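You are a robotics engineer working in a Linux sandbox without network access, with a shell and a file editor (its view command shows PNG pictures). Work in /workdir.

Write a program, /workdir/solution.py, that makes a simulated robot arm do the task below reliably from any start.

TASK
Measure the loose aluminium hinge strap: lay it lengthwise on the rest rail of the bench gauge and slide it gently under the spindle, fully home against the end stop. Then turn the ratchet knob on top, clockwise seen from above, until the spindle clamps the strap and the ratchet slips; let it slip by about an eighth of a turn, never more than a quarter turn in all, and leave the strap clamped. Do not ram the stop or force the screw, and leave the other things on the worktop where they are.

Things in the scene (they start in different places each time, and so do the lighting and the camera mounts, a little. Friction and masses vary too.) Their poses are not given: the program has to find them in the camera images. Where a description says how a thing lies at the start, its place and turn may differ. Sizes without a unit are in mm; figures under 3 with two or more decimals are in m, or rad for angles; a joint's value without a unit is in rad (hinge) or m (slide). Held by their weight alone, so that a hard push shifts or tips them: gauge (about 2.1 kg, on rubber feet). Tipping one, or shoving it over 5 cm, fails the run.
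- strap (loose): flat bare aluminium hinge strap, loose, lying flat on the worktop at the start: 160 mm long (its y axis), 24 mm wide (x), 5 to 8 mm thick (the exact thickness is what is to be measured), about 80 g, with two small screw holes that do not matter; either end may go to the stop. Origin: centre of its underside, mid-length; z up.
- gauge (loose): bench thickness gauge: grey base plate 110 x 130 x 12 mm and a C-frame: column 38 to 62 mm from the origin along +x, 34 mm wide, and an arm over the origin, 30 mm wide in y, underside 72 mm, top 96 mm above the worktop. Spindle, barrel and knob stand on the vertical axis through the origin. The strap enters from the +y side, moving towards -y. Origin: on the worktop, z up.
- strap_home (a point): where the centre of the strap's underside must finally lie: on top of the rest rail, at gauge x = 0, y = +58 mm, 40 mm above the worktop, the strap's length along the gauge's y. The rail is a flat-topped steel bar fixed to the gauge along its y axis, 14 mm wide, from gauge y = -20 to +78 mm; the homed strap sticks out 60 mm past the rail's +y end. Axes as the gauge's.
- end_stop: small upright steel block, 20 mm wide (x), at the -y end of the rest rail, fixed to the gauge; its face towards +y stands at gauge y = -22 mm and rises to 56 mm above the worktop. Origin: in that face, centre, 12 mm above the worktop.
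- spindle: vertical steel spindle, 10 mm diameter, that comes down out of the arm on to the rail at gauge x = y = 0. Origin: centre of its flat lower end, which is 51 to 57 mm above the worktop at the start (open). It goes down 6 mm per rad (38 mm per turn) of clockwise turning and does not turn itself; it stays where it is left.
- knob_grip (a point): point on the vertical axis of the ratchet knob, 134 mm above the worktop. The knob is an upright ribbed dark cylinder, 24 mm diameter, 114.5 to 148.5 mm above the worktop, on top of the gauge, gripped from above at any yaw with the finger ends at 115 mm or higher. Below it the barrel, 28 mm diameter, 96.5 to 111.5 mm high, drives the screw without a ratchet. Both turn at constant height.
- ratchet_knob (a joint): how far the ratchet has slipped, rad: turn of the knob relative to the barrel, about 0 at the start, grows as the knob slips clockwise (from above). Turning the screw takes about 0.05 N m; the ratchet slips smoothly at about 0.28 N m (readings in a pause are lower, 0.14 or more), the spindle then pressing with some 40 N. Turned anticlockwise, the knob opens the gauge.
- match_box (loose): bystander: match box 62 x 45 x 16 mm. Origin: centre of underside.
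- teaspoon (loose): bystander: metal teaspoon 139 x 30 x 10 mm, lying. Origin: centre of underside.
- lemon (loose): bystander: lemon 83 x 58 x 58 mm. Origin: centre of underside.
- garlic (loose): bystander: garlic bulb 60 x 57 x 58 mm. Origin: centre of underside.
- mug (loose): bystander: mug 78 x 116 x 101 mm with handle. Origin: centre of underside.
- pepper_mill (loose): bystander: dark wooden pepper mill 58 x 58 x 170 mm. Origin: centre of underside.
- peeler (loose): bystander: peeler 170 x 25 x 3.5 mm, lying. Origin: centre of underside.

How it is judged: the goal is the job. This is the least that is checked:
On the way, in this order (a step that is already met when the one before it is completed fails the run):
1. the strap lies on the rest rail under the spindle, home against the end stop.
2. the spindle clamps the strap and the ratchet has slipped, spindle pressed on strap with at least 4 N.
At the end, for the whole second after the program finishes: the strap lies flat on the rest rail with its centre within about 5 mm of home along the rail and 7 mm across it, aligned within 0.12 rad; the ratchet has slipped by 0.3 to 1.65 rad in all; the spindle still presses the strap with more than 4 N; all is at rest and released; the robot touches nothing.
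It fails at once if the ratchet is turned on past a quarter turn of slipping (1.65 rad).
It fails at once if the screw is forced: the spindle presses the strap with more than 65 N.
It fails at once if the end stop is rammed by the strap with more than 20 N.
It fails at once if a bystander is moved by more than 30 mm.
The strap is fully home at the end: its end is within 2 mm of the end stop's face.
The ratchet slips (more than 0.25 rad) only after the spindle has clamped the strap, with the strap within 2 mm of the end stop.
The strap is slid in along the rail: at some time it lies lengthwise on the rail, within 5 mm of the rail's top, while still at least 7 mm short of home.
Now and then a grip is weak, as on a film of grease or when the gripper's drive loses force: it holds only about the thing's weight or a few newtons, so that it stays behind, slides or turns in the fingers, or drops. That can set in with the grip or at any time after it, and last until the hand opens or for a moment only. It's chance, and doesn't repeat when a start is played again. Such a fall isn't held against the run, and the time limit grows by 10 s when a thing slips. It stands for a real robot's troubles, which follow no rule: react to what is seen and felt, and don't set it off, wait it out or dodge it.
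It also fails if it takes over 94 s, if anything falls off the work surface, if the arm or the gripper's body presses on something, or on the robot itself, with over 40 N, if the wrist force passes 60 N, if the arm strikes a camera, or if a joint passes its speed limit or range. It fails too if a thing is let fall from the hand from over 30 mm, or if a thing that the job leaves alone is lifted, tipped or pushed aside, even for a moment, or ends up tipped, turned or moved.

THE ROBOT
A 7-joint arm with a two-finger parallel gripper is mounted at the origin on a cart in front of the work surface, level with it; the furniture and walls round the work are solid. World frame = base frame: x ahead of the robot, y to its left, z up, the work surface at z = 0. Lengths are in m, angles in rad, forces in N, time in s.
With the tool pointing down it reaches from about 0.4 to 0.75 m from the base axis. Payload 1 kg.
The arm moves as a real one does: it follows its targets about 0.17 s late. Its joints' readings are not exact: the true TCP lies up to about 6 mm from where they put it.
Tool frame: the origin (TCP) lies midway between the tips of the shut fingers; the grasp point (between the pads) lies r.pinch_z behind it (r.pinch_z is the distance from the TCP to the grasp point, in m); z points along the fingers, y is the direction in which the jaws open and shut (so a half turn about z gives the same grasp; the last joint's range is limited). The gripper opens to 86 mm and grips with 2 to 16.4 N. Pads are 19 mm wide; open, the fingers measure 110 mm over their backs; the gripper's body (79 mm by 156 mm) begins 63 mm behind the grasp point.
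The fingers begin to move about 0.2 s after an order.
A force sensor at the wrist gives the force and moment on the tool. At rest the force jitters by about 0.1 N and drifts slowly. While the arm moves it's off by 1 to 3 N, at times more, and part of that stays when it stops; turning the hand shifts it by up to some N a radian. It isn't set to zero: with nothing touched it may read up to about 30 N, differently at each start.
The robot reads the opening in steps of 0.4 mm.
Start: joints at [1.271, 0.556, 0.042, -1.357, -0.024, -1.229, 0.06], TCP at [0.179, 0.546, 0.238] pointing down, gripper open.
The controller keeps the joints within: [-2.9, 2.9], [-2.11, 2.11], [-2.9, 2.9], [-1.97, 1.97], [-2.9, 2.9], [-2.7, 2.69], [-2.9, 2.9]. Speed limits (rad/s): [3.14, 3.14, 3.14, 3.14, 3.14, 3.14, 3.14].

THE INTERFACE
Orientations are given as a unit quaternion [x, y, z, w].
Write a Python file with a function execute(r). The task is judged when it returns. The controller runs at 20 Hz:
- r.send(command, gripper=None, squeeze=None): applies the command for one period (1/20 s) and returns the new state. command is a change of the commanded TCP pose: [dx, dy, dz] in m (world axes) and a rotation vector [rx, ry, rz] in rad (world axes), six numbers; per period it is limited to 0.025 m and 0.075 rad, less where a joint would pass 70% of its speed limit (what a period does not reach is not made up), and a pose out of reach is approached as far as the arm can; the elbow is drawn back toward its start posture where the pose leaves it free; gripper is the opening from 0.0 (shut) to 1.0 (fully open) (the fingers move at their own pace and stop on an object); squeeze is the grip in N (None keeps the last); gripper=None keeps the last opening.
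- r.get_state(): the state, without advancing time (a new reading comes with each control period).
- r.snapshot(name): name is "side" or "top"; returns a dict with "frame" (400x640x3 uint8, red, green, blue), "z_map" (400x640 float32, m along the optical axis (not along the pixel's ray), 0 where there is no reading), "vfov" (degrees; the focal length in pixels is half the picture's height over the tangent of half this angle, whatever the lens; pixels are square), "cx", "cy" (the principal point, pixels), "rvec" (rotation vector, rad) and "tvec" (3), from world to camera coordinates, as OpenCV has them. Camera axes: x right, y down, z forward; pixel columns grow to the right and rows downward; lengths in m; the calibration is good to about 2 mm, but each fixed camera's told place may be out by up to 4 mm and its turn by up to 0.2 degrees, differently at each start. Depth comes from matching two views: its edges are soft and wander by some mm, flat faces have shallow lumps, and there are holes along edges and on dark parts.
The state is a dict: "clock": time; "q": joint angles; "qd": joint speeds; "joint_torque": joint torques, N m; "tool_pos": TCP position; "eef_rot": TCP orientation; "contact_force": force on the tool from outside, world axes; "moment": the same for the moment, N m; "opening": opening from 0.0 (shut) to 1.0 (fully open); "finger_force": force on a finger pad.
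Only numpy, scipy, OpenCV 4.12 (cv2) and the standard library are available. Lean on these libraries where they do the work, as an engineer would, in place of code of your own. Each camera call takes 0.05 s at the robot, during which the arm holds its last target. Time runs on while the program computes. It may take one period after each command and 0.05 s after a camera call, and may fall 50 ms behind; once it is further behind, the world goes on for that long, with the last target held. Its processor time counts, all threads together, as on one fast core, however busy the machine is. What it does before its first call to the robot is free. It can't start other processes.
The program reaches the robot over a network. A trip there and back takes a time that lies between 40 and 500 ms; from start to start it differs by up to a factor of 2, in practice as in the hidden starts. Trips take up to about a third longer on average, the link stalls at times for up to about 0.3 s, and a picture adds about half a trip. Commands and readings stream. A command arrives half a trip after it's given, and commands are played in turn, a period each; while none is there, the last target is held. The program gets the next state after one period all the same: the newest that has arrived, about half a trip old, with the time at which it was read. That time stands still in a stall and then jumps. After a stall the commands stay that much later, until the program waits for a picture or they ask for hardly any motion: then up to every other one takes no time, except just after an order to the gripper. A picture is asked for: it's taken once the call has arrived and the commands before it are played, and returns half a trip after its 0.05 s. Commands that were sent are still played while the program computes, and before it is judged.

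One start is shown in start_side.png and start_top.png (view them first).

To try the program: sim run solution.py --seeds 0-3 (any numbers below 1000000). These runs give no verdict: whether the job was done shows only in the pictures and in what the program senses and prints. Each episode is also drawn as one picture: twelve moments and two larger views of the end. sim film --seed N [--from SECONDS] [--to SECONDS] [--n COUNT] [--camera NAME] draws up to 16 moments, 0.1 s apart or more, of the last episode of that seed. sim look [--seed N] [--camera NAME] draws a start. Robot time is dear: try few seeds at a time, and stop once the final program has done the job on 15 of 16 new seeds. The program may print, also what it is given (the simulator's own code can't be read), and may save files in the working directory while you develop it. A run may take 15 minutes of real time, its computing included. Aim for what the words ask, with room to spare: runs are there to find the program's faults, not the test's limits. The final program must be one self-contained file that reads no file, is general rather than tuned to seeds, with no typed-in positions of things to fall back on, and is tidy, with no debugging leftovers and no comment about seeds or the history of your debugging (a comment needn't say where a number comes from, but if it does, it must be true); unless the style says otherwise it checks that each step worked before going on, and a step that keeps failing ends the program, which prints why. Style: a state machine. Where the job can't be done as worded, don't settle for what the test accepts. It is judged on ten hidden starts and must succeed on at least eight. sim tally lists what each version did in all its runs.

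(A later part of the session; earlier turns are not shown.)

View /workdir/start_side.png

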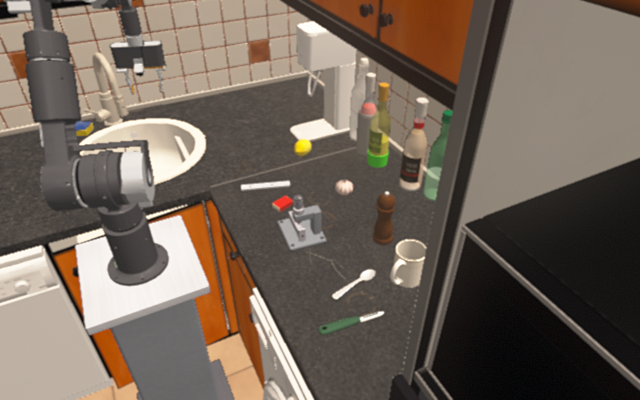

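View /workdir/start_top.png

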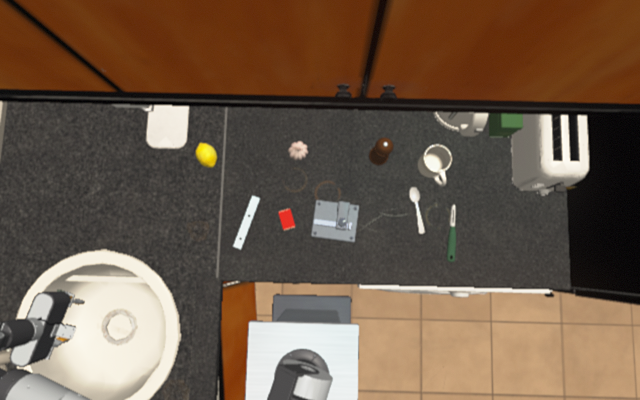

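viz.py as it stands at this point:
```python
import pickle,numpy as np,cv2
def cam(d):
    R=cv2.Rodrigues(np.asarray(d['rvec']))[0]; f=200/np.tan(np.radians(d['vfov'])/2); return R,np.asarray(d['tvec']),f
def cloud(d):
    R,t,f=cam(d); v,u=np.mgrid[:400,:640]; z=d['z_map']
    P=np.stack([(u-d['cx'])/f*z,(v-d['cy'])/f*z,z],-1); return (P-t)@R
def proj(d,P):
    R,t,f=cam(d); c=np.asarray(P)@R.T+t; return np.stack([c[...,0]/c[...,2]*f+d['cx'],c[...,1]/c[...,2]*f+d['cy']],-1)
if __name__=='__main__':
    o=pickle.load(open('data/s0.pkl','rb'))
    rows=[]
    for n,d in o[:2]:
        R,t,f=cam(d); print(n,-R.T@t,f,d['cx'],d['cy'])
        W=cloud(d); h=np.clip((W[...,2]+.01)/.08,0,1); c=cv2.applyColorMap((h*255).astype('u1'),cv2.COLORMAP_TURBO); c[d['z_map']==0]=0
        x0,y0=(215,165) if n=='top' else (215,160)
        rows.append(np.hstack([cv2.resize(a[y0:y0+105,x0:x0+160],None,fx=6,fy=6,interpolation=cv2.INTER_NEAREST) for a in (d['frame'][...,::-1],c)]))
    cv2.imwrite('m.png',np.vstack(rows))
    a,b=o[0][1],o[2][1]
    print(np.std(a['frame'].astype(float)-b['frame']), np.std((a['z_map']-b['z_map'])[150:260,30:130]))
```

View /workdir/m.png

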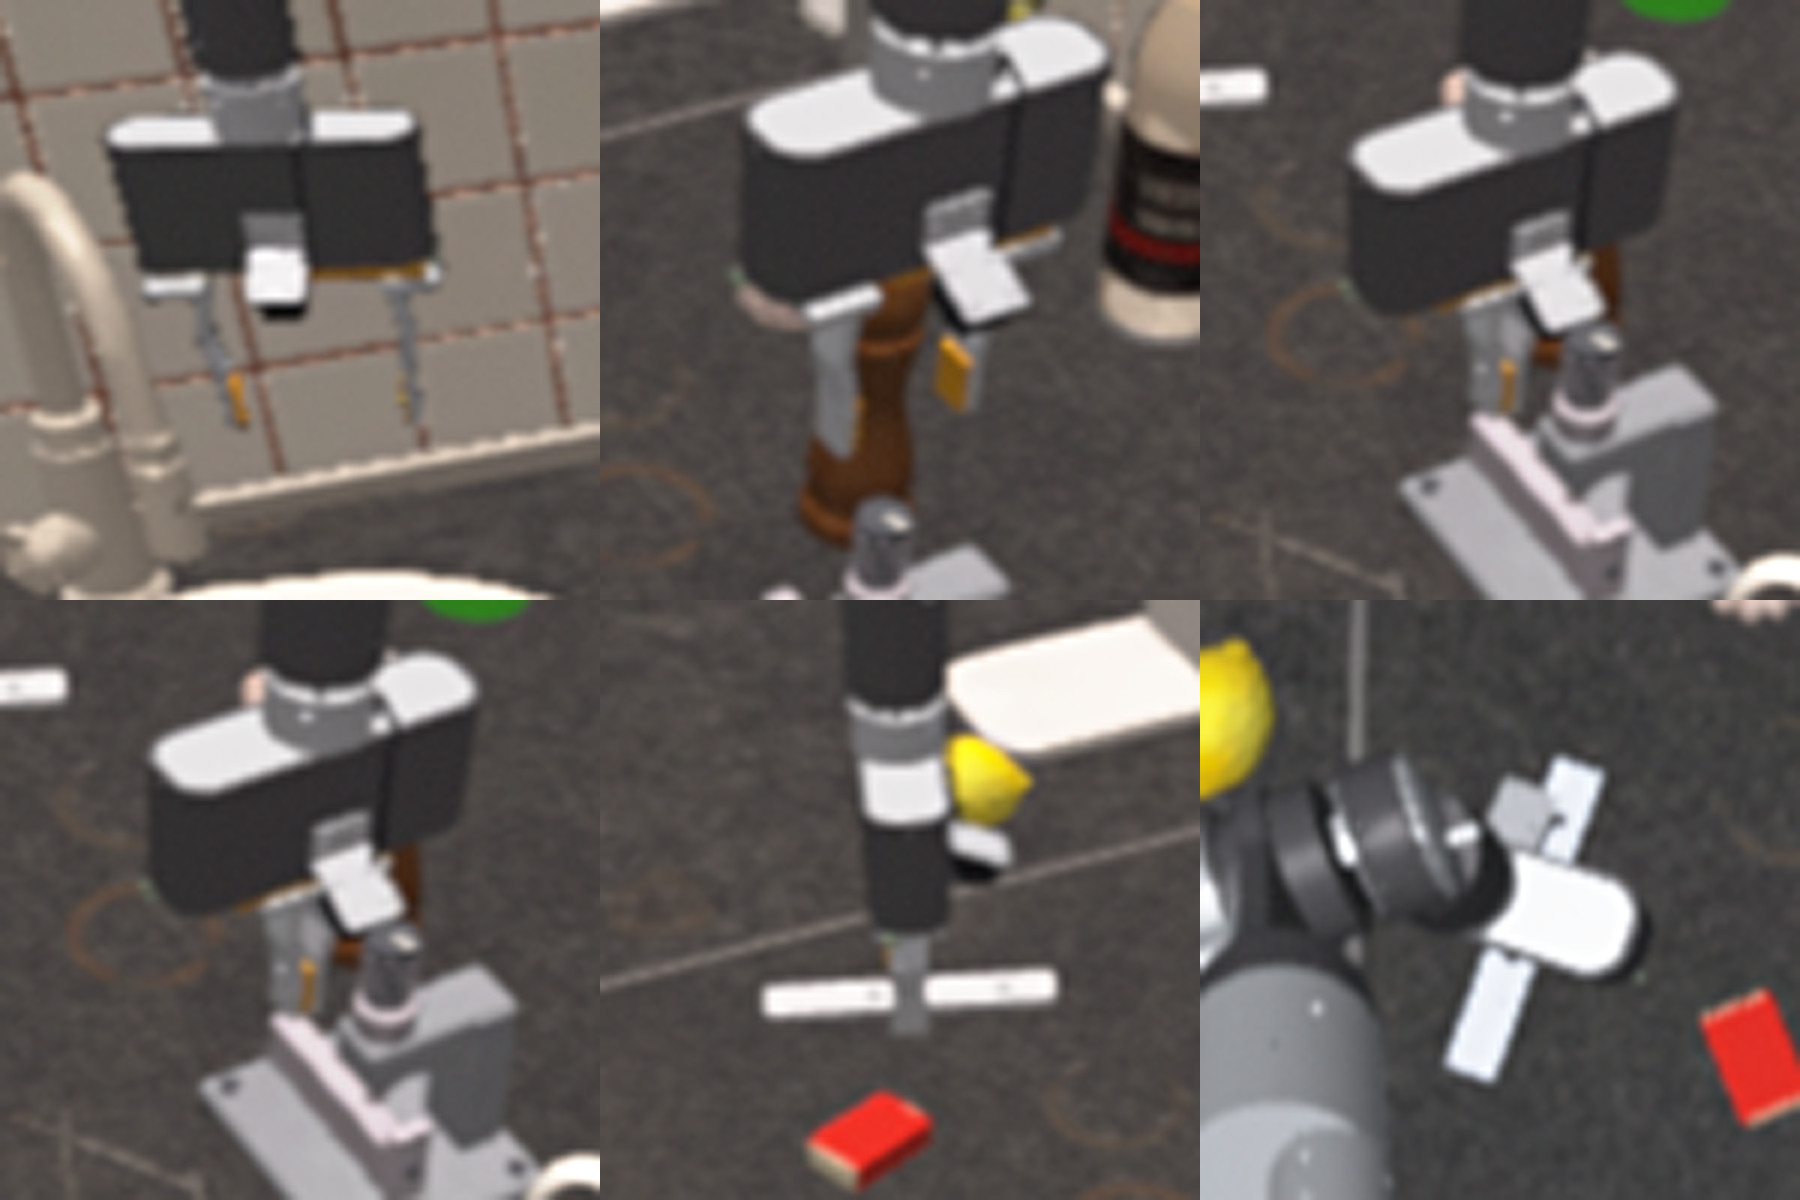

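```bash
cd /workdir; rm -f pics/look_*; for s in $(seq 6 45); do sim look --seed $s --camera top; done > looks.txt; python3 -c "
import cv2,numpy as np
fs=[l.split()[-1] for l in open('looks.txt') if 'picture' in l]
im=[cv2.putText(cv2.resize(cv2.imread(f)[105:300,160:470],None,fx=1.25,fy=1.25),str(6+i),(5,230),0,.7,(0,255,255),2) for i,f in enumerate(fs)]
cv2.imwrite('m.png',np.vstack([np.hstack(im[i:i+5]) for i in range(0,40,5)]))"
```

View /workdir/m.png

```bash
cd /workdir; cat > g3.py <<'E'
from viz import *
from scipy import ndimage as ndi
rows=[]
for s in (0,3,5):
    o=pickle.load(open(f'data/s{s}.pkl','rb')); r=[]
    for k in (0,1):
        d=o[k][1]; W=cloud(d)[d['z_map']>0]
        m=(abs(W[:,0]-.53)<.24)&(abs(W[:,1])<.42)&(abs(W[:,2])<.3); W=W[m]; W[:,2]-=np.median(W[:,2])
        H=np.full((120,210),-1.); np.maximum.at(H,(((.77-W[:,0])/.004).astype(int),((.42-W[:,1])/.004).astype(int)),W[:,2])
        c=cv2.applyColorMap((np.clip((H+.01)/.19,0,1)*255).astype('u1'),cv2.COLORMAP_TURBO); c[H<-.5]=0; r.append(cv2.resize(c,None,fx=4,fy=4,interpolation=0))
    rows.append(np.hstack(r))
    a,b=o[0][1]['z_map'],o[2][1]['z_map']; m=(a>0)&(b>0); D=np.where(m,a-b,0)[160:260,30:230][:60]; A=cloud(o[0][1])[160:220,30:230,2]
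    print(D.std(),ndi.uniform_filter(D,7).std(),ndi.median_filter(A,7).std())
cv2.imwrite('m2.png',np.vstack(rows))
E
python3 g3.py
```

View /workdir/m2.png

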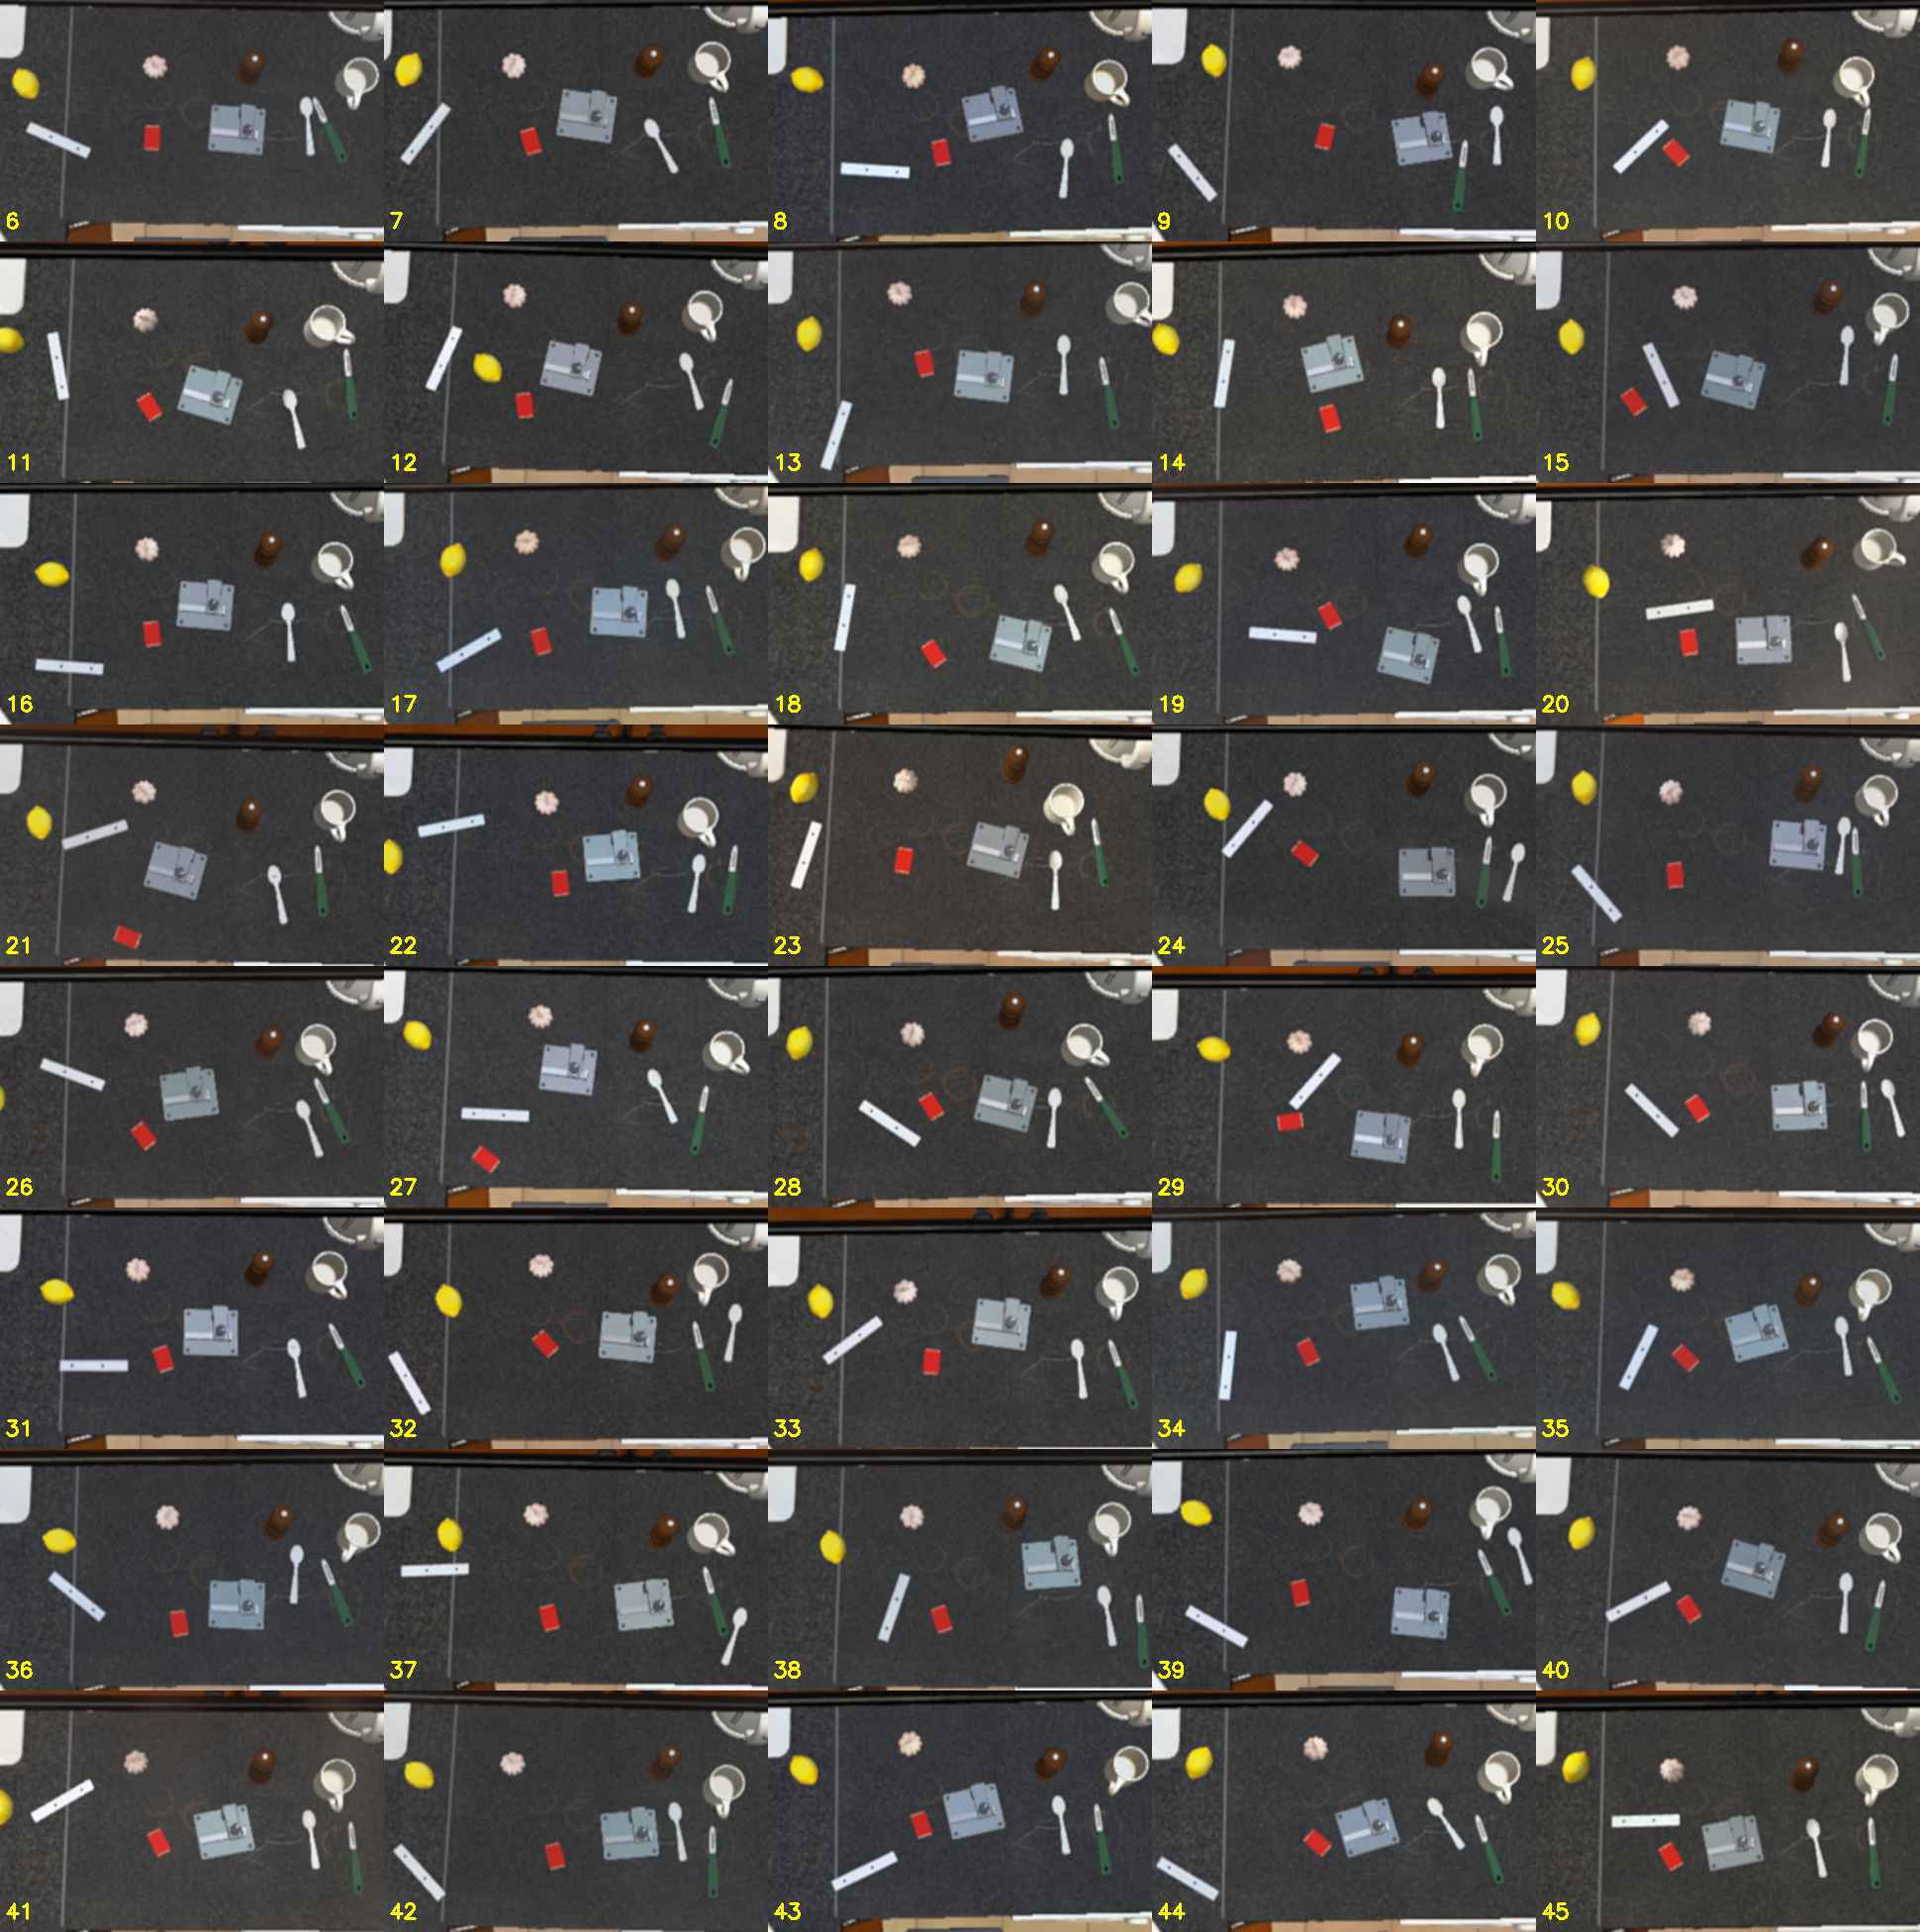

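```text
0.0046785153 0.0019229355 0.00772293166260915
0.0048868516 0.0019997603 0.008072805479319885
0.00486437 0.0020430202 0.0076281117857525055
```

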